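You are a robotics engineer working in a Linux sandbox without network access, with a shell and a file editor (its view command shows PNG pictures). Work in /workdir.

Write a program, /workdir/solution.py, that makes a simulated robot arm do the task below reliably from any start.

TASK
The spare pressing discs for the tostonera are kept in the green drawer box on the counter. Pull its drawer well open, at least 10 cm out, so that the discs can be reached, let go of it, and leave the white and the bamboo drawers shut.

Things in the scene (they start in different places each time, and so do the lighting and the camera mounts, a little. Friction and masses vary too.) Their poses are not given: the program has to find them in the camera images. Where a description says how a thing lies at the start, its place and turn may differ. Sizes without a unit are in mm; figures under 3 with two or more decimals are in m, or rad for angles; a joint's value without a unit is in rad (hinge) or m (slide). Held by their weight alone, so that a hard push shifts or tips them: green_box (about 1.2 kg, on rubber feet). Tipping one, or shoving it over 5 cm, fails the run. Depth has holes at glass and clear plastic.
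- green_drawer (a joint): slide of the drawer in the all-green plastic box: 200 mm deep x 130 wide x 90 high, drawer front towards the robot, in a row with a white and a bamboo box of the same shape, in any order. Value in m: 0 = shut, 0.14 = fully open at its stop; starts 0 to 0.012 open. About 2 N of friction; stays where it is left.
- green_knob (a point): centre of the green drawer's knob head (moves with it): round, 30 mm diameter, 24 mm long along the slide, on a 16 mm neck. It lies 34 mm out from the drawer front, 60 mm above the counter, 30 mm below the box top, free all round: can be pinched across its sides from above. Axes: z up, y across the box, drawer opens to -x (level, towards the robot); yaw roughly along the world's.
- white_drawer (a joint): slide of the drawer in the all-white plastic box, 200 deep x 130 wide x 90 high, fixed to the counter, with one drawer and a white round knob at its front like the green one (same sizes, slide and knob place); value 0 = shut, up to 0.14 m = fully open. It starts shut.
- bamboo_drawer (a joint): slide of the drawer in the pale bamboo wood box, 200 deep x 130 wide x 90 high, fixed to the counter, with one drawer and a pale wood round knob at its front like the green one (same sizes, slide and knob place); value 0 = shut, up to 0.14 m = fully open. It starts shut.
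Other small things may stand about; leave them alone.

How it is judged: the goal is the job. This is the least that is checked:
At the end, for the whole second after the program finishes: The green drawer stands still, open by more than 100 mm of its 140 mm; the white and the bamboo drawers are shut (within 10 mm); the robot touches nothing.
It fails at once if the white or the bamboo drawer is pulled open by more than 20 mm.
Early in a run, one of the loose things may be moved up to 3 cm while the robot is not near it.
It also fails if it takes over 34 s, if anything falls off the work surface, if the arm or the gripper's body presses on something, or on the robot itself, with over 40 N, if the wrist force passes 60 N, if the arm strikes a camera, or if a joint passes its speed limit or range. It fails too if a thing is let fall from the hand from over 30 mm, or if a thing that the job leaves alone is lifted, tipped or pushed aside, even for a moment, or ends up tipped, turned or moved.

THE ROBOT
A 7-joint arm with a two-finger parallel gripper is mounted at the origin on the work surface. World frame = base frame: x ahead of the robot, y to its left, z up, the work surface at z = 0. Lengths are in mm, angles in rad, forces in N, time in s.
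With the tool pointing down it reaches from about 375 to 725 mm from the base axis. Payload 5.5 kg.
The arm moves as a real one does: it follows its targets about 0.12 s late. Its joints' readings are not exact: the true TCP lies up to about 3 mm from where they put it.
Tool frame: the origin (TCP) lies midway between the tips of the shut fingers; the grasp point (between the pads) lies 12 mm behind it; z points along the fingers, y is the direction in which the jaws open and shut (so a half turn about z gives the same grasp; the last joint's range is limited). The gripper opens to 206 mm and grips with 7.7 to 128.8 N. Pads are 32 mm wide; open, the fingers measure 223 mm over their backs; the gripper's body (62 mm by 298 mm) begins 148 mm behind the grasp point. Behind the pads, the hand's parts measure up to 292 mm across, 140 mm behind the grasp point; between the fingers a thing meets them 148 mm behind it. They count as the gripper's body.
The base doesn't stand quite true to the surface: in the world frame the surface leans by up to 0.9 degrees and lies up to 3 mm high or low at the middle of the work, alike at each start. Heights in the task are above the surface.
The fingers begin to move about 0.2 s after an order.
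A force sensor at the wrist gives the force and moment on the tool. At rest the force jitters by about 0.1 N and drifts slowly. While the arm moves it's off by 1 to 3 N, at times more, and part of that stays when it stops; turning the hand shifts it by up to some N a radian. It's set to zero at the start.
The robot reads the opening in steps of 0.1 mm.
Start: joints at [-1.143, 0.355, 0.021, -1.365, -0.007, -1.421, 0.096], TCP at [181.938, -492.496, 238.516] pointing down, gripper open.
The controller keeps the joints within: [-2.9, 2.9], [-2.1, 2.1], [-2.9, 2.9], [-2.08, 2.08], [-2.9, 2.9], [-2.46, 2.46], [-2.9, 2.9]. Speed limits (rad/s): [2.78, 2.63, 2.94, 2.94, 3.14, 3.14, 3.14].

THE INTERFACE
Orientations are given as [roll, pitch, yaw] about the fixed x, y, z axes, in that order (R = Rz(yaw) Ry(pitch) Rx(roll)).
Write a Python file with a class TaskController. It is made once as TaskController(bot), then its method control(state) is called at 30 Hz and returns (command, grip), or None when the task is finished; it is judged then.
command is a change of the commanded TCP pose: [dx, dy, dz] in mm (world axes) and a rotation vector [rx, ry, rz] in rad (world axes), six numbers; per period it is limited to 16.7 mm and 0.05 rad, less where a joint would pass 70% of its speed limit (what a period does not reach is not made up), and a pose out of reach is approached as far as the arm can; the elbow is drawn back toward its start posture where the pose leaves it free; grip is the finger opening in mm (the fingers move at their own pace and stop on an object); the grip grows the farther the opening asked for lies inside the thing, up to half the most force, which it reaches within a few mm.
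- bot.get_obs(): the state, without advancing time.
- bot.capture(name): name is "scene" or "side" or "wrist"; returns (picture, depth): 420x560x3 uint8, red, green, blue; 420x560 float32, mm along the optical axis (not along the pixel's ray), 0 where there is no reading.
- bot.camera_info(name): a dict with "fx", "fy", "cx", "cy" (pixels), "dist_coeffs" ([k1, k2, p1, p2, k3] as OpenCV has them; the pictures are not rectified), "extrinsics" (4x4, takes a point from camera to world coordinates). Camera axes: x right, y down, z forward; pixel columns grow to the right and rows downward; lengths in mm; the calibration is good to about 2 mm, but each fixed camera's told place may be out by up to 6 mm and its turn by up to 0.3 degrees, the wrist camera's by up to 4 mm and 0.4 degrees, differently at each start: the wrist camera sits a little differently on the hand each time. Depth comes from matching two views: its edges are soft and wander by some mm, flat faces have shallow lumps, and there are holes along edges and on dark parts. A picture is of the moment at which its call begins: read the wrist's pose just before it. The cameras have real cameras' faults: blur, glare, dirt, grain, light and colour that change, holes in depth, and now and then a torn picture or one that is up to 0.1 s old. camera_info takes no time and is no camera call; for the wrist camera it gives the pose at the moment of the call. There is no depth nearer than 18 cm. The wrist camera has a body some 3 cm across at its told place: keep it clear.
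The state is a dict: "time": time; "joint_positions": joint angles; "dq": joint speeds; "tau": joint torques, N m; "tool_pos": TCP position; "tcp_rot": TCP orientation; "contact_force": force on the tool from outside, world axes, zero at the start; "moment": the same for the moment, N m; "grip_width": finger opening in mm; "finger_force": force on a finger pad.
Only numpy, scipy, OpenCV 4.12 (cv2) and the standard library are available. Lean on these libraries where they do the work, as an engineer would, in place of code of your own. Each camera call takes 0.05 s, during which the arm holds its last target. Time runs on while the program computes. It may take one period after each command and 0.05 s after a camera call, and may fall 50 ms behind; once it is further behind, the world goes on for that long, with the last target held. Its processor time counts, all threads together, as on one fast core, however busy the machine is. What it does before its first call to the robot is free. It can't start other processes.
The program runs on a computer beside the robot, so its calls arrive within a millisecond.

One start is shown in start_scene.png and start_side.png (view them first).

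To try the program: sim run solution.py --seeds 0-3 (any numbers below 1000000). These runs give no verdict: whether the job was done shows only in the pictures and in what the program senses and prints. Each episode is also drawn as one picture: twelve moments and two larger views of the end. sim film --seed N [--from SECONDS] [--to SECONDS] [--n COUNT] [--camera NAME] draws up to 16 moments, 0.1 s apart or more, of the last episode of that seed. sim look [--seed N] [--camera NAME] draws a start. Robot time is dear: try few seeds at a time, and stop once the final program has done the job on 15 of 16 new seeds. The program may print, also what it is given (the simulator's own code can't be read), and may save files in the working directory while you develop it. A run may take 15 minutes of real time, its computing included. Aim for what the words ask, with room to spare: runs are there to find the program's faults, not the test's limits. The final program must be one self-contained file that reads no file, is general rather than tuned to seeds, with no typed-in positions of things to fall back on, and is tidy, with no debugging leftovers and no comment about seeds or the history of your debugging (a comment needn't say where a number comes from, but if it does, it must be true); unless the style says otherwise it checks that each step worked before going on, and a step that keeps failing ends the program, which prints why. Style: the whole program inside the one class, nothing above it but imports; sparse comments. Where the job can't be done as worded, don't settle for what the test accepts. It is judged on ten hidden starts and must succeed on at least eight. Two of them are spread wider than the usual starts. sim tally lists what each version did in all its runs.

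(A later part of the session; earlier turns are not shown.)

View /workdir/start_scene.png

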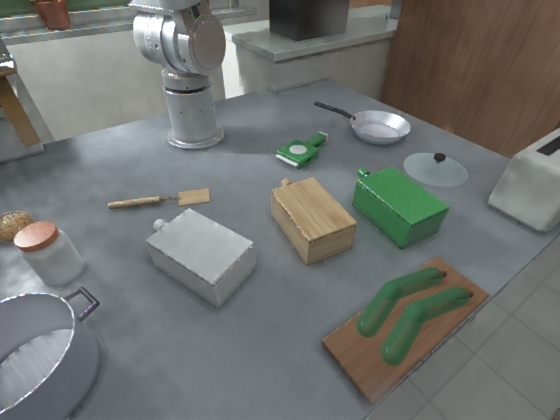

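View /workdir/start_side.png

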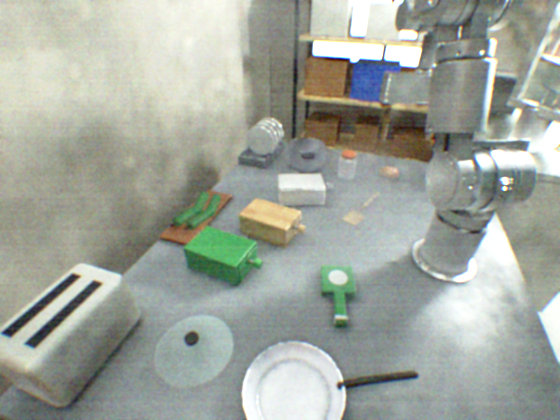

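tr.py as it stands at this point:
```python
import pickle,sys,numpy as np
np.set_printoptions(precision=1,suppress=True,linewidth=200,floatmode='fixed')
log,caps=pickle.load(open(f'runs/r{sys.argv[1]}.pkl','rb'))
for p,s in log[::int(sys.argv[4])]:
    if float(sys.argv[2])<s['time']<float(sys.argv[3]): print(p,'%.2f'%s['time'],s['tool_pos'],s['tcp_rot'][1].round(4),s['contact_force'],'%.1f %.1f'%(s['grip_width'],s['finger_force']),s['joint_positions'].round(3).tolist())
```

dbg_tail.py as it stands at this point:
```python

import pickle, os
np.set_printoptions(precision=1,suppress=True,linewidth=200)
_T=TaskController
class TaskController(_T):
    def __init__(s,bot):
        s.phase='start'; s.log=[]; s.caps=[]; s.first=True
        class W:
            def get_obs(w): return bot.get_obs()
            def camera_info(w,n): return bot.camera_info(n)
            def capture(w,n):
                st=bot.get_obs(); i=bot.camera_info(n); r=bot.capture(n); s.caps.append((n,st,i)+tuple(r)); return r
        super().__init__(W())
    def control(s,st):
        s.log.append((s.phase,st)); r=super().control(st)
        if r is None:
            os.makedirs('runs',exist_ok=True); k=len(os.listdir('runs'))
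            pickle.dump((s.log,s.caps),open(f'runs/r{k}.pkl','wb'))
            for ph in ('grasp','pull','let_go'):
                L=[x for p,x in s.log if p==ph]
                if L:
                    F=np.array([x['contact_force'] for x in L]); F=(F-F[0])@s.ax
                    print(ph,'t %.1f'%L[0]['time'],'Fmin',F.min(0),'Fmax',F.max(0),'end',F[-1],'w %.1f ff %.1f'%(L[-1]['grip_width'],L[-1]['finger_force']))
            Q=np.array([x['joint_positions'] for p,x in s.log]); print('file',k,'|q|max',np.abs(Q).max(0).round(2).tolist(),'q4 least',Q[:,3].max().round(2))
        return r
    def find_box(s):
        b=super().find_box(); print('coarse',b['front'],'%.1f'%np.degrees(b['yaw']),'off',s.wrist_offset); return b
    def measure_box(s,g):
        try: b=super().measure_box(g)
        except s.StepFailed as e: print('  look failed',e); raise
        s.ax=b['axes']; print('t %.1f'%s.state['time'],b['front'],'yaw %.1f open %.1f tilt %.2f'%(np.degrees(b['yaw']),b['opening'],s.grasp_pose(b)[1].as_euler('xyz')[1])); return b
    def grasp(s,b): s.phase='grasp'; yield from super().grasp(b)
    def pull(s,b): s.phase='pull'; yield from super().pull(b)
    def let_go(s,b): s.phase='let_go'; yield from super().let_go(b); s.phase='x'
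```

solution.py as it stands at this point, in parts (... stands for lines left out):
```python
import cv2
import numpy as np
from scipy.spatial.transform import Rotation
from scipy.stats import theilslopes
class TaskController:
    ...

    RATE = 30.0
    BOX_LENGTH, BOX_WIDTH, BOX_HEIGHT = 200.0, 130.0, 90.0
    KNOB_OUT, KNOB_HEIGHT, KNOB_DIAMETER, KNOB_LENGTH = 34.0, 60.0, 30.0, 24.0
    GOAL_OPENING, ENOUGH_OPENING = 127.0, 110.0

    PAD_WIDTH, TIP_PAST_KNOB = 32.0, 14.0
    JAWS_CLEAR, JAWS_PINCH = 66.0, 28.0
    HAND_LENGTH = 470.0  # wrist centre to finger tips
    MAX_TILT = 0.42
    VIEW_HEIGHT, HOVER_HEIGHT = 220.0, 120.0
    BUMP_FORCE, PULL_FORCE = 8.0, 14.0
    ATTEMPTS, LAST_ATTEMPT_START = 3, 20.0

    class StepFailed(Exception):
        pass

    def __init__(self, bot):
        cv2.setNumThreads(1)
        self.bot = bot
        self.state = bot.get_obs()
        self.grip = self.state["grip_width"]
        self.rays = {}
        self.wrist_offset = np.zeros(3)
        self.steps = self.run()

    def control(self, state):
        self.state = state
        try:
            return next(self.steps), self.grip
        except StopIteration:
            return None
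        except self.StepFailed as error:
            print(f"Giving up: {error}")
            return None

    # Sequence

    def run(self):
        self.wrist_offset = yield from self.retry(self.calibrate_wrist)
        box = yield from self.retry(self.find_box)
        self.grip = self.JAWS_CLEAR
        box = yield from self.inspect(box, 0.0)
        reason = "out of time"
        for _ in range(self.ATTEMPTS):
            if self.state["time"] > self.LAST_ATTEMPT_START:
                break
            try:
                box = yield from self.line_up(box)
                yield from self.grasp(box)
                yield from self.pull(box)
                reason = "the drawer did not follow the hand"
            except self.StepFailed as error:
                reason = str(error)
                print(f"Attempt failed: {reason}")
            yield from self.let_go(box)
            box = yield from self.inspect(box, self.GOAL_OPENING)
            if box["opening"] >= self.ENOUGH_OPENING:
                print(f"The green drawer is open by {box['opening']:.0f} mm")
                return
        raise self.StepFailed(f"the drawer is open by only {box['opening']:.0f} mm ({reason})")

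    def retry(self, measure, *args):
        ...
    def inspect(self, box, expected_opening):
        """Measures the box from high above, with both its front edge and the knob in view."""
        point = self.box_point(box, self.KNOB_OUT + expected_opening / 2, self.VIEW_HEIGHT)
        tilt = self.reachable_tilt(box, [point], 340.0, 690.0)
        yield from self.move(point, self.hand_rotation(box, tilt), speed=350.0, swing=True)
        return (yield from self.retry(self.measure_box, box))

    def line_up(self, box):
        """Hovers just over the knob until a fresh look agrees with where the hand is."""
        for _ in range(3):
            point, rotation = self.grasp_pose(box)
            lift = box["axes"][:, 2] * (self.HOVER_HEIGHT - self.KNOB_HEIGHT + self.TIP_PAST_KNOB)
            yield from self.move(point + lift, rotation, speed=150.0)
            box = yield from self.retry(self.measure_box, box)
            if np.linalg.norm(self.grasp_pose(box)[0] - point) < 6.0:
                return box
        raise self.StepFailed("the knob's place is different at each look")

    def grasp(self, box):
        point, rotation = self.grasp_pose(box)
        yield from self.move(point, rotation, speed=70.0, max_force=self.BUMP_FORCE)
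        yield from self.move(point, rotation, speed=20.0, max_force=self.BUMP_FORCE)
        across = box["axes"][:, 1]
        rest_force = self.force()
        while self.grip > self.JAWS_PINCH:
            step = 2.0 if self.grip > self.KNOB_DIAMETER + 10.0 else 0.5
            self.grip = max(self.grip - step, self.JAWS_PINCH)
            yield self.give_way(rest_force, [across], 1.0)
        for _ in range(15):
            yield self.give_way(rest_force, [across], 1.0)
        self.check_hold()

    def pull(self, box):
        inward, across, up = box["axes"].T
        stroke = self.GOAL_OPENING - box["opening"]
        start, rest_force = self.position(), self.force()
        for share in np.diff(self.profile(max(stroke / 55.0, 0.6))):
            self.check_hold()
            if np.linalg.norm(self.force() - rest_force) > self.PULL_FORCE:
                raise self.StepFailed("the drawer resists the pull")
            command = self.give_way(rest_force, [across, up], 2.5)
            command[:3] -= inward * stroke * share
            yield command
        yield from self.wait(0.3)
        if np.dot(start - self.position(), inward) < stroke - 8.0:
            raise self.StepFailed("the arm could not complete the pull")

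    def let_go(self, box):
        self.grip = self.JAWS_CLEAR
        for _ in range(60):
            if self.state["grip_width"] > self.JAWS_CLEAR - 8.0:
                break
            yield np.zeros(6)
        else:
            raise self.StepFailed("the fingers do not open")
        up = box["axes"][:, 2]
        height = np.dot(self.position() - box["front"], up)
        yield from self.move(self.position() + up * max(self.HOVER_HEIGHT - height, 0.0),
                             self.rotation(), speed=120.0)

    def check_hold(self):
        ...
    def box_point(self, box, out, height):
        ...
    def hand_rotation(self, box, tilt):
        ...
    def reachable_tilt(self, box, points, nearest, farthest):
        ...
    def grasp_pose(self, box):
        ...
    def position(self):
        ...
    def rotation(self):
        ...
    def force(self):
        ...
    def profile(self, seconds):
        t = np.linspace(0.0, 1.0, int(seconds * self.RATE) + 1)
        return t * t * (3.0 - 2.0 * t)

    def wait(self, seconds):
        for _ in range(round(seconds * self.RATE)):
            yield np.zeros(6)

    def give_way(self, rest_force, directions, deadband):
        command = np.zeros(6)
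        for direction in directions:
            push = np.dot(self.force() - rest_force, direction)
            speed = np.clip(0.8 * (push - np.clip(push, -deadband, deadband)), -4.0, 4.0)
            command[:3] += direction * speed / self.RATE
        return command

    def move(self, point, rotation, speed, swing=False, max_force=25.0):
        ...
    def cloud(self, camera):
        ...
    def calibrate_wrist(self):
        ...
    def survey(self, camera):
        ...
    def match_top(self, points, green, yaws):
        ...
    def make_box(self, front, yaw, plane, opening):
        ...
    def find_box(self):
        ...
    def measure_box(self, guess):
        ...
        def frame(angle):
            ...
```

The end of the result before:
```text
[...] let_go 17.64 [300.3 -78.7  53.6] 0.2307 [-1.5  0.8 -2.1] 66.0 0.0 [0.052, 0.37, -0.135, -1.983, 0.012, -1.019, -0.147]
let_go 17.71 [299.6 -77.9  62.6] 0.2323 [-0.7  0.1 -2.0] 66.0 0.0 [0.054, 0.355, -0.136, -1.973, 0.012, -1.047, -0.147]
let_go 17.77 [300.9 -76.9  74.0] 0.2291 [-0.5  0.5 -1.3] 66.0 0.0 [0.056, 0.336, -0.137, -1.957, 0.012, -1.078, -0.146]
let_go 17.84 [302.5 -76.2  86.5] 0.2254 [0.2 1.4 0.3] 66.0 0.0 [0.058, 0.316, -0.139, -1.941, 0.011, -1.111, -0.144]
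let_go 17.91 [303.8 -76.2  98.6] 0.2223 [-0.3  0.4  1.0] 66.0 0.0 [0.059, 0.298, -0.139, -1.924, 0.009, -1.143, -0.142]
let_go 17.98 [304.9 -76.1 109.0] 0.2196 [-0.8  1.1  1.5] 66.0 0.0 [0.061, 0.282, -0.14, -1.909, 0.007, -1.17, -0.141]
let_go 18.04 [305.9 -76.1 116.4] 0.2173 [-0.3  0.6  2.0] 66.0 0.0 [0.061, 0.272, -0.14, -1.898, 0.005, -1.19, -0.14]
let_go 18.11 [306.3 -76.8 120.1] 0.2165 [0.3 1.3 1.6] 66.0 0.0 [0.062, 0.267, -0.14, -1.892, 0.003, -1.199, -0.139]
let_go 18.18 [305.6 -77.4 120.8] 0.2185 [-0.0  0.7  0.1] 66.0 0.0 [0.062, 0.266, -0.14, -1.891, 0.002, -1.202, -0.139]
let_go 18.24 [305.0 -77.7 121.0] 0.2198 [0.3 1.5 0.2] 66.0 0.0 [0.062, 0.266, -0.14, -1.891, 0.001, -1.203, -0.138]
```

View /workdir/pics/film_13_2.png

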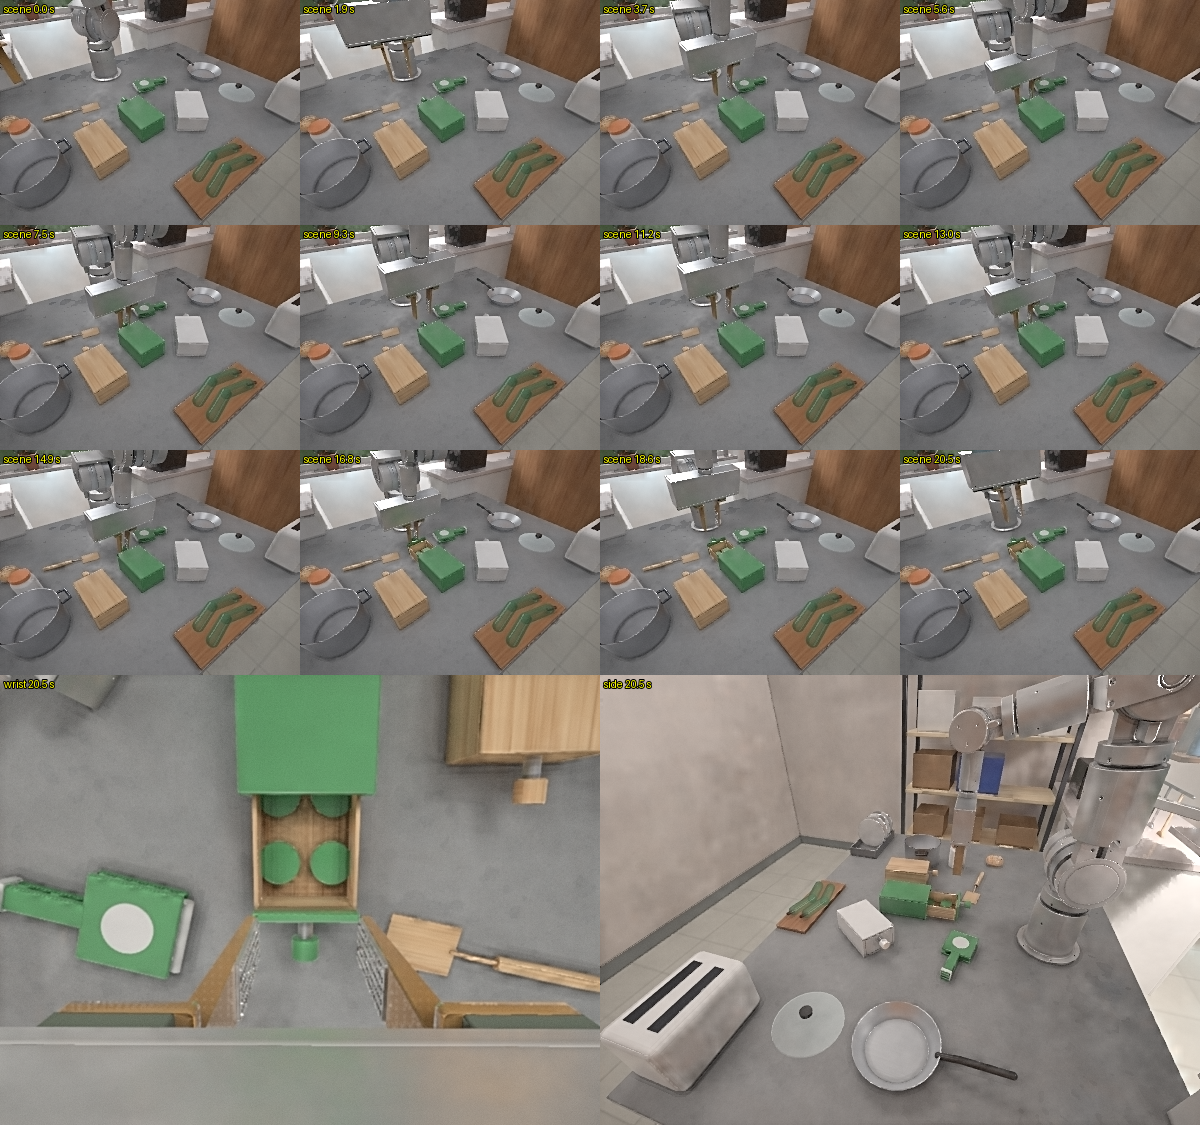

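```bash
cd /workdir; python - <<'E'
s=open('solution.py').read()
def rep(a,b):
    global s
    assert s.count(a)==1,a
    s=s.replace(a,b)
def between(a,b,new):
    global s
    i=s.index(a);j=s.index(b,i);s=s[:i]+new+s[j:]
rep("JAWS_CLEAR, JAWS_PINCH = 66.0, 28.0","JAWS_CLEAR = 66.0")
rep("BUMP_FORCE, PULL_FORCE = 8.0, 14.0","PINCH_FORCE, BUMP_FORCE, PULL_FORCE, CRASH_FORCE = 10.0, 8.0, 10.0, 30.0")
rep("3, 20.0","3, 19.0")
rep('''        self.rays = {}
''','''        self.target, self.target_rotation = self.position(), self.rotation()
        self.rays = {}
''')
between("        try:\n            return next","    # Sequence",'''        try:
            command = next(self.steps)
        except StopIteration:
            return None
        except self.StepFailed as error:
            print(f"Giving up: {error}")
            return None
        self.target = self.target + command[:3]
        self.target_rotation = Rotation.from_rotvec(command[3:]) * self.target_rotation
        return command, self.grip

''')
rep('''                yield from self.grasp(box)
                yield from self.pull(box)
''','''                free_force = yield from self.grasp(box)
                yield from self.pull(box, free_force)
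''')
rep("speed=350.0","speed=240.0")
rep("speed=150.0","speed=120.0")
between("    def grasp(","    def let_go",'''    def grasp(self, box):
        """Pinches the knob lightly; returns the force read just before touching it."""
        yield from self.move(*self.grasp_pose(box), speed=65.0, max_force=self.BUMP_FORCE)
        self.grip = self.KNOB_DIAMETER + 10.0
        readings = []
        for _ in range(12):
            readings.append(self.force())
            yield np.zeros(6)
        free_force = np.median(readings, axis=0)
        while self.state["finger_force"] < self.PINCH_FORCE and self.grip > self.KNOB_DIAMETER - 3.0:
            self.grip -= 0.5 if self.grip > self.KNOB_DIAMETER + 0.5 else 0.05
            yield self.give_way(free_force, [box["axes"][:, 1]], 1.0)
        yield from self.wait(0.2)
        self.check_hold()
        return free_force

    def pull(self, box, free_force):
        inward, across, up = box["axes"].T
        stroke = self.GOAL_OPENING - box["opening"]
        start = self.position()
        for share in np.diff(self.profile(max(stroke / 36.0, 1.0))):
            self.check_hold()
            load = self.force() - free_force
            if np.dot(load, inward) > self.PULL_FORCE or np.linalg.norm(load) > self.CRASH_FORCE:
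                raise self.StepFailed("the drawer resists the pull")
            command = self.give_way(free_force, [across, up], 2.0)
            command[:3] -= inward * stroke * share
            yield command
        yield from self.wait(0.2)
        if np.dot(start - self.position(), inward) < stroke - 8.0:
            raise self.StepFailed("the arm could not complete the pull")

''')
rep('''        height = np.dot(self.position() - box["front"], up)
        yield from self.move(self.position() + up * max(self.HOVER_HEIGHT - height, 0.0),
                             self.rotation(), speed=120.0)
''','''        rise = max(self.HOVER_HEIGHT - np.dot(self.target - box["front"], up), 0.0)
        yield from self.move(self.target + up * rise, self.target_rotation, speed=80.0)
''')
rep("return t * t * (3.0 - 2.0 * t)","return t ** 3 * (10.0 - 15.0 * t + 6.0 * t * t)")
between("    def give_way","    # Vision",'''    def give_way(self, free_force, directions, deadband):
        command = np.zeros(6)
        for direction in directions:
            push = np.dot(self.force() - free_force, direction)
            speed = np.clip(0.4 * (push - np.clip(push, -deadband, deadband)), -3.0, 3.0)
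            command[:3] += direction * speed / self.RATE
        return command

    def move(self, point, rotation, speed, swing=False, max_force=CRASH_FORCE):
        """Moves in a line, or in an arc about the base, and comes to rest there."""
        free_force = self.force()
        for _ in range(2):
            for command in self.plan(point, rotation, speed, swing):
                if np.linalg.norm(self.force() - free_force) > max_force:
                    raise self.StepFailed("the hand ran into something")
                yield command
            miss = np.linalg.norm(self.position() - point)
            if miss < 6.0:
                return
            # The controller drops what it cannot reach, so start again from where the arm is.
            self.target, self.target_rotation = self.position(), self.rotation()
        raise self.StepFailed(f"the arm stopped {miss:.0f} mm from its target")

    def plan(self, point, rotation, speed, swing):
        def trace(shares):
            path = self.target + np.outer(shares, point - self.target)
            if swing:
                first, last = complex(*self.target[:2]), complex(*point[:2])
                arc = first * (last / first) ** shares
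                path[:, 0], path[:, 1] = arc.real, arc.imag
            return np.diff(path, axis=0)

        length = np.linalg.norm(trace(np.linspace(0.0, 1.0, 20)), axis=1).sum()
        turn = (rotation * self.target_rotation.inv()).as_rotvec()
        shares = self.profile(max(length / speed, np.linalg.norm(turn) / 0.55, 0.4))
        shares = np.append(shares, np.ones(10))
        return np.hstack([trace(shares), np.outer(np.diff(shares), turn)])

''')
open('solution.py','w').write(s)
d=open('dbg_tail.py').read()
d=d.replace("s.phase='grasp'; yield from super().grasp(b)","s.phase='grasp'; f=yield from super().grasp(b); s.ff=f; print('grasp err',(s.position()-s.grasp_pose(b)[0])@b['axes']); return f").replace("def pull(s,b): s.phase='pull'; yield from super().pull(b)","def pull(s,b,f): s.phase='pull'; yield from super().pull(b,f)").replace("F-F[0]","F-getattr(s,'ff',F[0])")
open('dbg_tail.py','w').write(d)
E
cat solution.py dbg_tail.py > dbg.py; sim run dbg.py --seeds 0-4
```

```text
seed 0: ran (15.42 s, 0.76 s of it while the program computed)
  peaks (forces smoothed over 0.04 s; joint_speed as a share of its limit): {'wrist_N': 25.12, 'joint_speed': 0.35}
  printed:
    coarse [ 508.6 -202.9    9.3] -33.0 off [-2.1  1.9  0. ]
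    t 2.9 [ 506.4 -206.2    2.6] yaw -32.2 open 1.5 tilt 0.07
    t 4.2 [ 505.6 -206.3    2.7] yaw -32.0 open 0.7 tilt 0.07
    grasp err [0.4 0.  0.4]
    t 14.0 [ 505.7 -205.8    2.5] yaw -32.4 open 128.0 tilt 0.08
    The green drawer is open by 128 mm
    grasp t 4.3 Fmin [-1.4 -1.2 -2.3] Fmax [2.1 3.1 1.8] end [ 2.   2.1 -2.1] w 29.7 ff 18.2
    pull t 7.9 Fmin [ 1.6 -1.  -7.2] Fmax [ 3.5  4.3 27.8] end [ 1.8  0.8 -2. ] w 29.7 ff 18.6
    let_go t 11.6 Fmin [-1.2 -0.4 -4.8] Fmax [2.  1.2 1.6] end [ 0.2 -0.2  0.1] w 66.0 ff 0.0
    file 6 |q|max [1.14, 0.54, 0.25, 1.97, 0.08, 1.42, 0.36] q4 least -1.37
seed 1: ran (20.83 s, 0.8 s of it while the program computed)
  peaks (forces smoothed over 0.04 s; joint_speed as a share of its limit): {'wrist_N': 19.42, 'joint_speed': 0.49}
  printed:
    coarse [587.5 282.5   4.2] 0.0 off [-1.4 -1.8  0. ]
    t 5.0 [586.5 283.6   3.8] yaw -0.1 open 8.2 tilt -0.00
    t 6.3 [586.3 283.3   3.7] yaw 0.3 open 8.3 tilt -0.01
    grasp err [ 0.4 -0.2  0.4]
    t 15.8 [545.6 282.9   3.8] yaw 0.1 open 87.2 tilt -0.00
      look failed no green box in view
      look failed no green box in view
      look failed no green box in view
      look failed no green box in view
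      look failed no green box in view
    Attempt failed: no green box in view
    t 19.5 [545.8 282.4   3.6] yaw 0.6 open 87.2 tilt -0.00
    Giving up: the drawer is open by only 87 mm (no green box in view)
    grasp t 6.5 Fmin [-1.  -0.7 -2.1] Fmax [1.8 2.4 0.8] end [ 1.8  2.2 -2. ] w 29.7 ff 18.2
    pull t 10.0 Fmin [ 1.4 -0.7 -6.7] Fmax [ 3.   5.7 20.8] end [ 2.2  0.  -5.4] w 29.7 ff 18.6
    let_go t 13.5 Fmin [-0.9 -0.7 -5.8] Fmax [2.3 0.9 1.1] end [-0.1 -0.1 -0.2] w 66.0 ff 0.0
    file 7 |q|max [1.14, 0.65, 0.42, 1.73, 0.19, 1.48, 0.69] q4 least -1.17
seed 2: ran (15.35 s, 0.45 s of it while the program computed)
  peaks (forces smoothed over 0.04 s; joint_speed as a share of its limit): {'wrist_N': 20.08, 'joint_speed': 0.26}
  printed:
    coarse [472.6 -62.6  -0.6] 3.0 off [-2.6  1.5  0. ]
    t 3.1 [472.  -70.5   1.6] yaw 3.6 open 6.8 tilt 0.22
    t 4.2 [472.2 -70.1   1.7] yaw 3.6 open 6.9 tilt 0.21
    grasp err [0.6 0.  0.3]
    t 13.9 [472.7 -71.5   1.5] yaw 4.2 open 128.2 tilt 0.23
    The green drawer is open by 128 mm
    grasp t 4.4 Fmin [-2.3 -0.7 -1.5] Fmax [1.7 3.9 3. ] end [-2.1  3.2  1.8] w 29.7 ff 18.2
    pull t 8.0 Fmin [-2.2 -1.1 -7.6] Fmax [ 3.5  3.1 20.9] end [ 2.2  0.6 -0.5] w 29.7 ff 18.6
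    let_go t 11.5 Fmin [-0.5 -1.1 -2.6] Fmax [2.6 0.8 1.3] end [ 0.2 -0.2 -0.4] w 66.0 ff 0.0
    file 4 |q|max [1.14, 0.53, 0.31, 2.0, 0.09, 1.42, 0.15] q4 least -1.37
seed 3: ran (17.12 s, 0.62 s of it while the program computed)
  peaks (forces smoothed over 0.04 s; joint_speed as a share of its limit): {'wrist_N': 21.19, 'joint_speed': 0.45}
  printed:
    coarse [602.4 258.4  -0.9] -18.0 off [-0.   1.2  0. ]
    t 4.8 [601.2 252.8   5. ] yaw -17.0 open 4.8 tilt -0.01
    t 6.0 [601.8 252.9   5. ] yaw -17.0 open 6.1 tilt -0.01
    grasp err [ 0.4 -0.3  0.4]
    t 15.7 [599.5 253.2   5.1] yaw -17.2 open 125.4 tilt -0.01
    The green drawer is open by 125 mm
    grasp t 6.2 Fmin [-1.8 -3.3 -3.8] Fmax [2.  1.1 1.9] end [ 1.9  0.4 -3.7] w 29.7 ff 18.2
    pull t 9.8 Fmin [ 1.3 -1.4 -7. ] Fmax [ 2.8  5.1 22. ] end [ 1.9 -0.4 -2.8] w 29.7 ff 18.6
    let_go t 13.3 Fmin [-1.6 -0.5 -5.2] Fmax [2.  0.8 1.5] end [-0.7  0.1 -0.2] w 66.0 ff 0.0
    file 5 |q|max [1.14, 0.67, 0.39, 1.64, 0.19, 1.49, 0.99] q4 least -1.14
seed 4: ran (15.86 s, 0.66 s of it while the program computed)
  peaks (forces smoothed over 0.04 s; joint_speed as a share of its limit): {'wrist_N': 19.6, 'joint_speed': 0.5}
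  printed:
    coarse [636.1 -66.8   2.4] -24.0 off [1.3 1.4 0. ]
    t 3.6 [639.2 -73.1   3.3] yaw -23.9 open 7.6 tilt -0.01
    t 4.9 [639.2 -72.7   2.6] yaw -23.6 open 7.8 tilt -0.01
    grasp err [ 0.5 -0.   0.4]
    t 14.5 [628.2 -69.    3.1] yaw -23.2 open 116.6 tilt -0.01
    The green drawer is open by 117 mm
    grasp t 5.1 Fmin [-0.9 -0.4 -2.7] Fmax [2.3 2.8 1.2] end [ 2.3  2.2 -2.4] w 29.7 ff 18.3
    pull t 8.6 Fmin [ 1.2 -0.5 -6.5] Fmax [ 3.2  5.4 19.9] end [ 2.3  0.8 -4.3] w 29.7 ff 18.6
    let_go t 12.1 Fmin [-0.8 -0.6 -6. ] Fmax [2.4 1.4 1.6] end [-0.2  0.5 -0.2] w 66.0 ff 0.0
    file 8 |q|max [1.14, 0.64, 0.34, 1.78, 0.15, 1.46, 0.52] q4 least -1.21
seed 0 drawn, picture: /workdir/pics/film_18_0.png
seed 1 drawn, picture: /workdir/pics/film_18_1.png
seed 2 drawn, picture: /workdir/pics/film_18_2.png
seed 3 drawn, picture: /workdir/pics/film_18_3.png
seed 4 drawn, picture: /workdir/pics/film_18_4.png
5 run
```

```bash
cd /workdir; python tr.py 7 9.3 13.7 2; echo; python tr.py 6 7.6 11.7 2
```

```text
grasp 9.35 [542.4 283.5  49.9] -0.0077 [0.6 4.0 0.3] 30.3 0.4 [0.506, 0.649, 0.092, -1.424, -0.069, -1.067, 0.608]
grasp 9.42 [542.4 283.5  49.9] -0.0077 [0.4 4.4 0.5] 30.1 0.5 [0.507, 0.649, 0.091, -1.423, -0.069, -1.067, 0.607]
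grasp 9.48 [542.4 283.5  49.9] -0.0077 [0.2 4.5 0.6] 30.0 0.7 [0.508, 0.649, 0.09, -1.423, -0.068, -1.067, 0.606]
grasp 9.55 [542.4 283.5  49.9] -0.0076 [ 1.8  5.5 -0.1] 30.0 2.3 [0.508, 0.65, 0.088, -1.422, -0.067, -1.067, 0.606]
grasp 9.62 [542.4 283.5  49.9] -0.0076 [ 2.0  5.1 -1.5] 29.8 4.3 [0.509, 0.65, 0.087, -1.422, -0.066, -1.067, 0.605]
grasp 9.68 [542.4 283.3  49.9] -0.0074 [ 2.4  5.0 -1.6] 29.8 6.6 [0.51, 0.65, 0.086, -1.421, -0.066, -1.067, 0.605]
grasp 9.75 [542.3 283.2  49.9] -0.0073 [ 2.6  5.2 -1.1] 29.8 9.1 [0.51, 0.651, 0.085, -1.421, -0.065, -1.068, 0.604]
grasp 9.82 [542.3 283.2  49.9] -0.0072 [ 2.9  5.0 -1.8] 29.7 11.6 [0.511, 0.651, 0.084, -1.42, -0.064, -1.068, 0.604]
grasp 9.88 [542.2 283.1  49.9] -0.0071 [ 2.9  5.0 -1.8] 29.7 14.2 [0.512, 0.651, 0.083, -1.42, -0.064, -1.068, 0.603]
grasp 9.95 [542.2 283.1  49.9] -0.0069 [ 2.7  5.1 -1.7] 29.7 16.9 [0.512, 0.651, 0.082, -1.42, -0.063, -1.068, 0.603]
pull 10.02 [542.1 283.1  49.9] -0.0068 [ 2.8  5.2 -2.0] 29.7 18.5 [0.513, 0.652, 0.081, -1.419, -0.062, -1.068, 0.602]
pull 10.08 [542.0 283.1  49.9] -0.0067 [ 3.0  5.1 -1.6] 29.7 18.6 [0.514, 0.652, 0.08, -1.419, -0.062, -1.069, 0.602]
pull 10.15 [542.0 283.1  49.9] -0.0066 [ 3.0  5.2 -1.6] 29.7 18.6 [0.514, 0.652, 0.079, -1.419, -0.061, -1.069, 0.601]
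pull 10.22 [541.9 283.1  49.9] -0.0066 [ 3.2  5.3 -1.8] 29.7 18.6 [0.515, 0.652, 0.078, -1.419, -0.06, -1.069, 0.601]
pull 10.28 [541.7 283.1  49.9] -0.0065 [ 3.1  4.7 -2.7] 29.7 18.6 [0.515, 0.652, 0.077, -1.419, -0.06, -1.069, 0.6]
pull 10.35 [541.6 283.0  49.9] -0.0065 [ 2.9  4.0 -4.4] 29.7 18.6 [0.516, 0.652, 0.076, -1.419, -0.059, -1.069, 0.6]
pull 10.42 [541.4 283.1  50.0] -0.0065 [ 3.2  3.6 -5.6] 29.7 18.6 [0.517, 0.652, 0.075, -1.419, -0.058, -1.069, 0.6]
pull 10.48 [541.1 283.2  50.0] -0.0064 [ 3.9  3.7 -4.8] 29.7 18.6 [0.519, 0.652, 0.073, -1.419, -0.057, -1.069, 0.6]
pull 10.55 [539.9 283.1  49.6] -0.0052 [ 3.3  6.8 13.3] 29.7 18.5 [0.52, 0.652, 0.072, -1.42, -0.056, -1.069, 0.6]
pull 10.62 [538.2 283.0  49.0] -0.0035 [ 3.3  6.9 18.1] 29.7 18.6 [0.523, 0.652, 0.07, -1.423, -0.055, -1.068, 0.6]
pull 10.68 [536.6 283.0  48.7] -0.0029 [ 2.7  6.5 19.0] 29.7 18.6 [0.525, 0.65, 0.069, -1.427, -0.054, -1.066, 0.6]
pull 10.75 [534.8 283.0  48.7] -0.0027 [ 3.3  6.9 18.1] 29.7 18.6 [0.528, 0.648, 0.067, -1.431, -0.052, -1.064, 0.6]
pull 10.82 [532.7 283.0  48.9] -0.0026 [ 3.1  7.2 16.8] 29.7 18.6 [0.531, 0.645, 0.065, -1.437, -0.051, -1.062, 0.6]
pull 10.88 [530.3 283.0  49.1] -0.0025 [ 3.7  6.7 15.3] 29.7 18.6 [0.534, 0.641, 0.062, -1.443, -0.049, -1.059, 0.601]
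pull 10.95 [527.6 283.0  49.2] -0.0023 [ 3.5  7.1 14.2] 29.7 18.6 [0.538, 0.637, 0.06, -1.451, -0.047, -1.056, 0.603]
pull 11.02 [524.7 283.0  49.3] -0.0021 [ 3.5  6.9 12.9] 29.7 18.6 [0.542, 0.633, 0.058, -1.459, -0.045, -1.052, 0.604]
pull 11.08 [521.5 283.0  49.3] -0.0019 [ 3.0  6.9 12.3] 29.7 18.6 [0.546, 0.628, 0.055, -1.467, -0.043, -1.048, 0.606]
pull 11.15 [518.0 282.9  49.4] -0.0016 [3.9 6.4 8.3] 29.7 18.6 [0.551, 0.623, 0.052, -1.477, -0.041, -1.044, 0.607]
pull 11.22 [514.1 282.8  49.4] -0.0012 [3.5 6.2 6.9] 29.7 18.6 [0.556, 0.618, 0.049, -1.487, -0.039, -1.04, 0.609]
pull 11.28 [510.1 282.7  49.4] -0.0008 [3.6 5.9 5.4] 29.7 18.6 [0.561, 0.613, 0.046, -1.497, -0.037, -1.035, 0.611]
pull 11.35 [506.0 282.6  49.4] -0.0005 [3.8 6.2 3.5] 29.7 18.6 [0.567, 0.607, 0.043, -1.509, -0.035, -1.03, 0.613]
pull 11.42 [501.9 282.6  49.5] -0.001 [ 4.1  5.0 -0.6] 29.7 18.6 [0.573, 0.6, 0.039, -1.52, -0.033, -1.024, 0.616]
pull 11.48 [497.6 282.5  49.5] -0.0016 [ 3.9  3.7 -5.9] 29.7 18.6 [0.579, 0.593, 0.036, -1.534, -0.03, -1.017, 0.619]
pull 11.55 [492.8 282.1  49.7] -0.0018 [ 3.4  3.3 -5.3] 29.7 18.6 [0.586, 0.586, 0.033, -1.547, -0.028, -1.011, 0.622]
pull 11.62 [488.3 282.1  50.0] -0.0025 [ 2.6  3.1 -6.2] 29.7 18.6 [0.593, 0.579, 0.029, -1.56, -0.026, -1.004, 0.625]
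pull 11.68 [484.0 282.3  50.4] -0.0036 [ 2.9  2.5 -6.2] 29.7 18.6 [0.599, 0.571, 0.026, -1.573, -0.023, -0.998, 0.628]
pull 11.75 [479.9 282.6  50.7] -0.0046 [ 3.5  3.1 -6.0] 29.7 18.6 [0.606, 0.564, 0.022, -1.585, -0.021, -0.991, 0.632]
pull 11.82 [475.7 282.8  50.8] -0.0053 [ 3.4  3.0 -5.9] 29.7 18.6 [0.613, 0.558, 0.019, -1.596, -0.019, -0.985, 0.635]
pull 11.88 [471.3 282.9  50.8] -0.0057 [ 3.2  3.3 -5.7] 29.7 18.6 [0.62, 0.552, 0.015, -1.608, -0.017, -0.979, 0.638]
pull 11.95 [466.9 283.0  50.7] -0.0059 [ 3.5  2.8 -5.6] 29.7 18.6 [0.627, 0.546, 0.012, -1.619, -0.015, -0.974, 0.641]
pull 12.02 [462.6 283.0  50.5] -0.0059 [ 4.1  2.6 -6.2] 29.7 18.6 [0.634, 0.54, 0.009, -1.63, -0.013, -0.968, 0.644]
pull 12.08 [458.5 283.1  50.4] -0.006 [ 3.5  3.0 -6.4] 29.7 18.6 [0.641, 0.535, 0.006, -1.641, -0.011, -0.963, 0.647]
pull 12.15 [454.5 283.1  50.3] -0.0061 [ 3.3  3.1 -6.2] 29.7 18.6 [0.647, 0.529, 0.003, -1.651, -0.009, -0.958, 0.65]
pull 12.22 [450.7 283.1  50.2] -0.0062 [ 3.5  3.4 -5.5] 29.7 18.6 [0.654, 0.524, 0.0, -1.661, -0.007, -0.953, 0.653]
pull 12.28 [447.1 283.1  50.1] -0.0063 [ 3.1  3.2 -5.8] 29.7 18.6 [0.66, 0.52, -0.003, -1.67, -0.005, -0.949, 0.656]
pull 12.35 [443.7 283.1  50.0] -0.0063 [ 3.4  2.8 -6.0] 29.7 18.6 [0.666, 0.515, -0.005, -1.678, -0.004, -0.945, 0.658]
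pull 12.42 [440.6 283.1  49.8] -0.0064 [ 2.9  2.9 -5.2] 29.7 18.6 [0.671, 0.511, -0.008, -1.686, -0.002, -0.941, 0.661]
pull 12.48 [437.7 283.1  49.7] -0.0064 [ 2.8  3.4 -5.5] 29.7 18.6 [0.676, 0.508, -0.01, -1.693, -0.001, -0.937, 0.663]
pull 12.55 [435.0 283.1  49.6] -0.0064 [ 3.4  3.2 -5.2] 29.7 18.6 [0.681, 0.505, -0.013, -1.699, 0.0, -0.934, 0.665]
pull 12.62 [432.7 283.1  49.5] -0.0064 [ 3.3  3.4 -5.3] 29.7 18.6 [0.685, 0.502, -0.015, -1.705, 0.001, -0.932, 0.667]
pull 12.68 [430.6 283.0  49.4] -0.0064 [ 3.0  3.3 -5.2] 29.7 18.6 [0.689, 0.499, -0.017, -1.71, 0.003, -0.929, 0.668]
pull 12.75 [428.8 283.0  49.3] -0.0064 [ 2.6  3.0 -5.4] 29.7 18.6 [0.693, 0.497, -0.018, -1.714, 0.004, -0.927, 0.669]
pull 12.82 [427.4 283.0  49.2] -0.0065 [ 3.2  3.3 -5.7] 29.7 18.6 [0.696, 0.496, -0.02, -1.717, 0.005, -0.925, 0.67]
pull 12.88 [426.1 283.0  49.1] -0.0065 [ 3.3  3.2 -5.6] 29.7 18.6 [0.698, 0.494, -0.022, -1.72, 0.005, -0.924, 0.671]
pull 12.95 [425.2 283.0  49.0] -0.0065 [ 3.2  3.4 -5.3] 29.7 18.6 [0.701, 0.494, -0.023, -1.722, 0.006, -0.922, 0.672]
pull 13.02 [424.4 283.0  48.9] -0.0065 [ 3.1  2.8 -3.6] 29.7 18.6 [0.702, 0.493, -0.024, -1.724, 0.007, -0.921, 0.672]
pull 13.08 [424.0 283.0  48.8] -0.0067 [ 3.1  3.1 -2.3] 29.7 18.6 [0.704, 0.493, -0.025, -1.725, 0.008, -0.921, 0.672]
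pull 13.15 [423.8 283.0  48.8] -0.0068 [ 3.0  2.8 -2.0] 29.7 18.6 [0.705, 0.492, -0.026, -1.725, 0.008, -0.92, 0.672]
pull 13.22 [423.6 283.1  48.8] -0.0069 [ 3.3  2.6 -1.5] 29.7 18.6 [0.706, 0.492, -0.027, -1.726, 0.009, -0.92, 0.672]
pull 13.28 [423.5 283.1  48.8] -0.0069 [ 3.3  3.1 -2.8] 29.7 18.6 [0.707, 0.492, -0.028, -1.726, 0.009, -0.92, 0.672]
pull 13.35 [423.4 283.0  48.9] -0.0068 [ 3.4  3.2 -3.7] 29.7 18.6 [0.707, 0.492, -0.029, -1.726, 0.01, -0.92, 0.672]
pull 13.42 [423.3 283.0  48.9] -0.0068 [ 3.2  3.3 -4.7] 29.7 18.6 [0.708, 0.492, -0.03, -1.726, 0.01, -0.92, 0.672]
let_go 13.48 [423.2 283.0  48.9] -0.0067 [ 3.3  3.3 -5.4] 29.7 18.6 [0.708, 0.492, -0.03, -1.726, 0.011, -0.92, 0.671]
let_go 13.55 [423.1 283.0  48.9] -0.0067 [ 3.4  3.6 -5.4] 29.7 18.6 [0.709, 0.492, -0.031, -1.726, 0.011, -0.92, 0.671]
let_go 13.62 [423.0 282.9  49.0] -0.0068 [ 3.2  3.5 -5.6] 29.7 18.6 [0.709, 0.492, -0.032, -1.726, 0.012, -0.92, 0.67]
let_go 13.68 [423.0 282.9  49.0] -0.0068 [1.8 3.6 0.2] 32.5 0.0 [0.71, 0.492, -0.033, -1.726, 0.012, -0.92, 0.67]

grasp 7.61 [ 473.2 -186.4   49.0] 0.064 [ 0.3  0.6 -1.8] 29.8 7.8 [-0.318, 0.535, 0.022, -1.641, 0.012, -1.027, 0.253]
grasp 7.67 [ 473.1 -186.3   49.0] 0.0642 [ 0.2  0.5 -1.9] 29.7 10.3 [-0.317, 0.535, 0.021, -1.641, 0.012, -1.027, 0.252]
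grasp 7.74 [ 473.1 -186.3   49.0] 0.0643 [ 0.2  0.5 -2.0] 29.7 12.9 [-0.316, 0.535, 0.02, -1.641, 0.013, -1.027, 0.252]
grasp 7.81 [ 473.1 -186.3   49.0] 0.0644 [ 0.2  0.3 -2.0] 29.7 15.5 [-0.316, 0.535, 0.019, -1.64, 0.013, -1.027, 0.251]
grasp 7.88 [ 473.0 -186.3   49.0] 0.0644 [ 0.2  0.5 -2.0] 29.7 18.2 [-0.315, 0.535, 0.018, -1.64, 0.014, -1.027, 0.251]
pull 7.94 [ 473.0 -186.2   49.0] 0.0644 [ 0.2  0.5 -1.8] 29.7 18.6 [-0.315, 0.536, 0.017, -1.64, 0.014, -1.027, 0.25]
pull 8.01 [ 473.0 -186.2   49.0] 0.0645 [ 0.1  0.3 -1.7] 29.7 18.6 [-0.314, 0.536, 0.017, -1.64, 0.015, -1.027, 0.25]
pull 8.07 [ 473.0 -186.2   49.0] 0.0645 [ 0.3  0.4 -1.8] 29.7 18.6 [-0.313, 0.536, 0.016, -1.639, 0.015, -1.027, 0.25]
pull 8.14 [ 472.9 -186.2   49.0] 0.0645 [ 0.0  0.2 -1.9] 29.7 18.6 [-0.313, 0.536, 0.015, -1.639, 0.016, -1.027, 0.249]
pull 8.21 [ 472.8 -186.1   49.0] 0.0645 [-0.2 -0.2 -4.0] 29.7 18.6 [-0.312, 0.536, 0.014, -1.639, 0.016, -1.027, 0.249]
pull 8.28 [ 472.7 -186.0   49.1] 0.0645 [-0.4 -0.8 -6.4] 29.7 18.6 [-0.311, 0.536, 0.013, -1.639, 0.017, -1.027, 0.249]
pull 8.34 [ 472.6 -186.0   49.1] 0.0645 [-1.0 -1.3 -6.2] 29.7 18.6 [-0.31, 0.536, 0.012, -1.639, 0.018, -1.027, 0.248]
pull 8.41 [ 472.3 -185.8   49.1] 0.0648 [-0.5 -1.9 -6.2] 29.7 18.6 [-0.309, 0.536, 0.011, -1.64, 0.018, -1.027, 0.248]
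pull 8.47 [ 471.1 -185.1   48.7] 0.0665 [ 0.5  0.7 19.8] 29.7 18.5 [-0.308, 0.536, 0.009, -1.641, 0.019, -1.027, 0.248]
pull 8.54 [ 469.4 -184.1   48.2] 0.0688 [ 1.0  1.9 24.2] 29.7 18.6 [-0.306, 0.536, 0.008, -1.644, 0.02, -1.027, 0.247]
pull 8.61 [ 468.0 -183.1   48.1] 0.0697 [ 0.2  0.9 24.3] 29.7 18.6 [-0.304, 0.534, 0.006, -1.648, 0.021, -1.026, 0.247]
pull 8.68 [ 466.7 -182.3   48.2] 0.0696 [ 0.5  0.7 23.2] 29.7 18.6 [-0.302, 0.531, 0.005, -1.652, 0.022, -1.024, 0.247]
pull 8.74 [ 465.0 -181.2   48.4] 0.0696 [ 0.8  0.8 21.6] 29.7 18.6 [-0.3, 0.528, 0.003, -1.658, 0.023, -1.022, 0.247]
pull 8.81 [ 463.0 -180.0   48.5] 0.0697 [ 0.7  0.7 19.3] 29.7 18.6 [-0.297, 0.525, 0.001, -1.664, 0.025, -1.02, 0.247]
pull 8.88 [ 460.8 -178.6   48.6] 0.07 [ 0.4  0.5 14.5] 29.7 18.6 [-0.295, 0.521, -0.001, -1.671, 0.026, -1.017, 0.247]
pull 8.94 [ 458.3 -177.0   48.6] 0.0704 [ 0.1  0.3 13.0] 29.7 18.6 [-0.292, 0.516, -0.004, -1.679, 0.028, -1.014, 0.247]
pull 9.01 [ 455.6 -175.3   48.6] 0.0708 [ 0.4  0.3 10.5] 29.7 18.6 [-0.288, 0.512, -0.006, -1.687, 0.029, -1.01, 0.247]
pull 9.07 [ 452.7 -173.5   48.7] 0.0712 [0.4 0.0 7.0] 29.7 18.6 [-0.285, 0.507, -0.009, -1.696, 0.031, -1.007, 0.247]
pull 9.14 [ 449.7 -171.6   48.7] 0.0715 [1.0 0.6 4.1] 29.7 18.6 [-0.281, 0.502, -0.012, -1.706, 0.033, -1.003, 0.247]
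pull 9.21 [ 446.6 -169.7   48.7] 0.0714 [ 0.1 -0.3  0.8] 29.7 18.6 [-0.277, 0.496, -0.014, -1.716, 0.035, -0.998, 0.247]
pull 9.28 [ 443.5 -167.8   48.8] 0.0702 [ 0.1 -0.9 -4.2] 29.7 18.6 [-0.273, 0.489, -0.017, -1.728, 0.036, -0.992, 0.247]
pull 9.34 [ 439.8 -165.8   49.0] 0.0695 [ 0.1 -1.3 -6.5] 29.7 18.6 [-0.269, 0.482, -0.021, -1.74, 0.038, -0.986, 0.247]
pull 9.41 [ 436.0 -163.6   49.2] 0.0688 [-1.0 -1.4 -6.1] 29.7 18.6 [-0.264, 0.474, -0.024, -1.753, 0.04, -0.98, 0.247]
pull 9.47 [ 432.6 -161.4   49.5] 0.0678 [-0.4 -2.1 -6.3] 29.7 18.6 [-0.259, 0.467, -0.027, -1.765, 0.042, -0.974, 0.248]
pull 9.54 [ 429.3 -159.2   49.7] 0.0666 [-0.5 -1.9 -7.1] 29.7 18.6 [-0.254, 0.46, -0.031, -1.777, 0.043, -0.969, 0.249]
pull 9.61 [ 425.9 -156.9   49.8] 0.0658 [-0.1 -2.2 -6.0] 29.7 18.6 [-0.249, 0.453, -0.034, -1.789, 0.045, -0.963, 0.25]
pull 9.68 [ 422.4 -154.6   49.7] 0.0653 [-0.5 -2.6 -6.1] 29.7 18.6 [-0.243, 0.446, -0.037, -1.801, 0.047, -0.957, 0.251]
pull 9.74 [ 418.6 -152.2   49.6] 0.0651 [-0.7 -1.8 -6.7] 29.7 18.6 [-0.238, 0.439, -0.041, -1.813, 0.049, -0.952, 0.252]
pull 9.81 [ 414.8 -149.8   49.5] 0.065 [-0.6 -2.1 -6.4] 29.7 18.6 [-0.233, 0.432, -0.044, -1.825, 0.051, -0.946, 0.253]
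pull 9.88 [ 411.0 -147.4   49.4] 0.0649 [-0.9 -1.7 -6.5] 29.7 18.6 [-0.227, 0.426, -0.047, -1.837, 0.053, -0.941, 0.254]
pull 9.94 [ 407.3 -145.1   49.2] 0.0648 [-0.9 -1.6 -6.8] 29.7 18.6 [-0.222, 0.419, -0.051, -1.849, 0.054, -0.935, 0.255]
pull 10.01 [ 403.7 -142.8   49.1] 0.0647 [-1.3 -1.5 -7.2] 29.7 18.6 [-0.216, 0.413, -0.054, -1.86, 0.056, -0.93, 0.256]
pull 10.07 [ 400.2 -140.6   49.0] 0.0647 [-0.8 -1.2 -6.6] 29.7 18.6 [-0.211, 0.407, -0.057, -1.871, 0.058, -0.926, 0.257]
pull 10.14 [ 396.7 -138.4   48.8] 0.0646 [-0.5 -1.2 -6.8] 29.7 18.6 [-0.205, 0.401, -0.06, -1.882, 0.059, -0.921, 0.258]
pull 10.21 [ 393.4 -136.3   48.7] 0.0646 [-1.3 -1.6 -6.8] 29.7 18.6 [-0.2, 0.395, -0.063, -1.892, 0.061, -0.916, 0.26]
pull 10.28 [ 390.2 -134.3   48.6] 0.0646 [-1.1 -2.3 -6.5] 29.7 18.6 [-0.195, 0.389, -0.066, -1.902, 0.062, -0.912, 0.261]
pull 10.34 [ 387.2 -132.4   48.4] 0.0646 [-1.0 -1.8 -6.6] 29.7 18.6 [-0.19, 0.384, -0.069, -1.911, 0.063, -0.908, 0.262]
pull 10.41 [ 384.3 -130.7   48.3] 0.0645 [-1.2 -1.1 -4.1] 29.7 18.6 [-0.185, 0.38, -0.072, -1.92, 0.065, -0.905, 0.263]
pull 10.47 [ 381.8 -129.0   48.2] 0.0644 [-0.5 -1.2 -2.3] 29.7 18.6 [-0.181, 0.375, -0.075, -1.927, 0.066, -0.901, 0.264]
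pull 10.54 [ 379.4 -127.6   48.2] 0.0642 [-0.6 -1.6 -1.6] 29.7 18.6 [-0.177, 0.371, -0.077, -1.935, 0.067, -0.898, 0.265]
pull 10.61 [ 377.2 -126.2   48.2] 0.0641 [-0.7 -1.8 -1.3] 29.7 18.6 [-0.173, 0.367, -0.08, -1.941, 0.068, -0.895, 0.266]
pull 10.68 [ 375.2 -124.9   48.1] 0.0642 [-0.7 -1.5 -0.5] 29.7 18.6 [-0.169, 0.364, -0.082, -1.947, 0.069, -0.893, 0.266]
pull 10.74 [ 373.3 -123.8   48.1] 0.0642 [-0.7 -1.4 -0.1] 29.7 18.6 [-0.165, 0.361, -0.084, -1.952, 0.07, -0.891, 0.267]
pull 10.81 [ 371.7 -122.8   48.1] 0.0642 [-1.1 -1.4  0.2] 29.7 18.6 [-0.162, 0.358, -0.087, -1.956, 0.071, -0.889, 0.267]
pull 10.88 [ 370.4 -121.9   48.1] 0.0643 [-1.1 -1.1  0.5] 29.7 18.6 [-0.159, 0.356, -0.089, -1.96, 0.072, -0.888, 0.268]
pull 10.94 [ 369.2 -121.2   48.0] 0.0643 [-0.8 -1.1  0.4] 29.7 18.6 [-0.156, 0.354, -0.091, -1.963, 0.073, -0.887, 0.268]
pull 11.01 [ 368.3 -120.6   48.0] 0.0643 [-0.7 -0.9  0.7] 29.7 18.6 [-0.154, 0.353, -0.093, -1.965, 0.073, -0.886, 0.268]
pull 11.07 [ 367.5 -120.1   48.0] 0.0643 [-0.9 -0.8  0.7] 29.7 18.6 [-0.151, 0.352, -0.094, -1.967, 0.074, -0.885, 0.268]
pull 11.14 [ 367.0 -119.8   48.0] 0.0644 [-1.2 -1.0  1.5] 29.7 18.6 [-0.15, 0.351, -0.096, -1.969, 0.075, -0.884, 0.268]
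pull 11.21 [ 366.6 -119.6   48.0] 0.0644 [-0.9 -0.7  1.1] 29.7 18.6 [-0.148, 0.351, -0.097, -1.969, 0.075, -0.884, 0.268]
pull 11.28 [ 366.3 -119.4   48.0] 0.0644 [-1.2 -0.8  1.4] 29.7 18.6 [-0.147, 0.351, -0.098, -1.97, 0.076, -0.884, 0.268]
pull 11.34 [ 366.2 -119.3   48.0] 0.0644 [-1.0 -0.7  1.1] 29.7 18.6 [-0.146, 0.351, -0.099, -1.97, 0.076, -0.883, 0.268]
pull 11.41 [ 366.2 -119.3   48.0] 0.0643 [-0.7 -0.9  0.3] 29.7 18.6 [-0.146, 0.351, -0.1, -1.97, 0.077, -0.883, 0.268]
pull 11.47 [ 366.1 -119.2   48.0] 0.0642 [-0.7 -0.7 -0.9] 29.7 18.6 [-0.145, 0.351, -0.101, -1.97, 0.077, -0.883, 0.267]
pull 11.54 [ 366.0 -119.2   48.1] 0.0642 [-0.7 -0.5 -1.7] 29.7 18.6 [-0.144, 0.351, -0.102, -1.97, 0.078, -0.883, 0.267]
let_go 11.61 [ 365.9 -119.1   48.1] 0.0642 [-0.7 -0.4 -2.5] 29.7 18.6 [-0.144, 0.351, -0.102, -1.97, 0.078, -0.883, 0.266]
let_go 11.68 [ 365.8 -119.1   48.1] 0.0642 [-0.6 -0.5 -3.4] 29.7 18.6 [-0.143, 0.351, -0.103, -1.97, 0.078, -0.883, 0.266]
```

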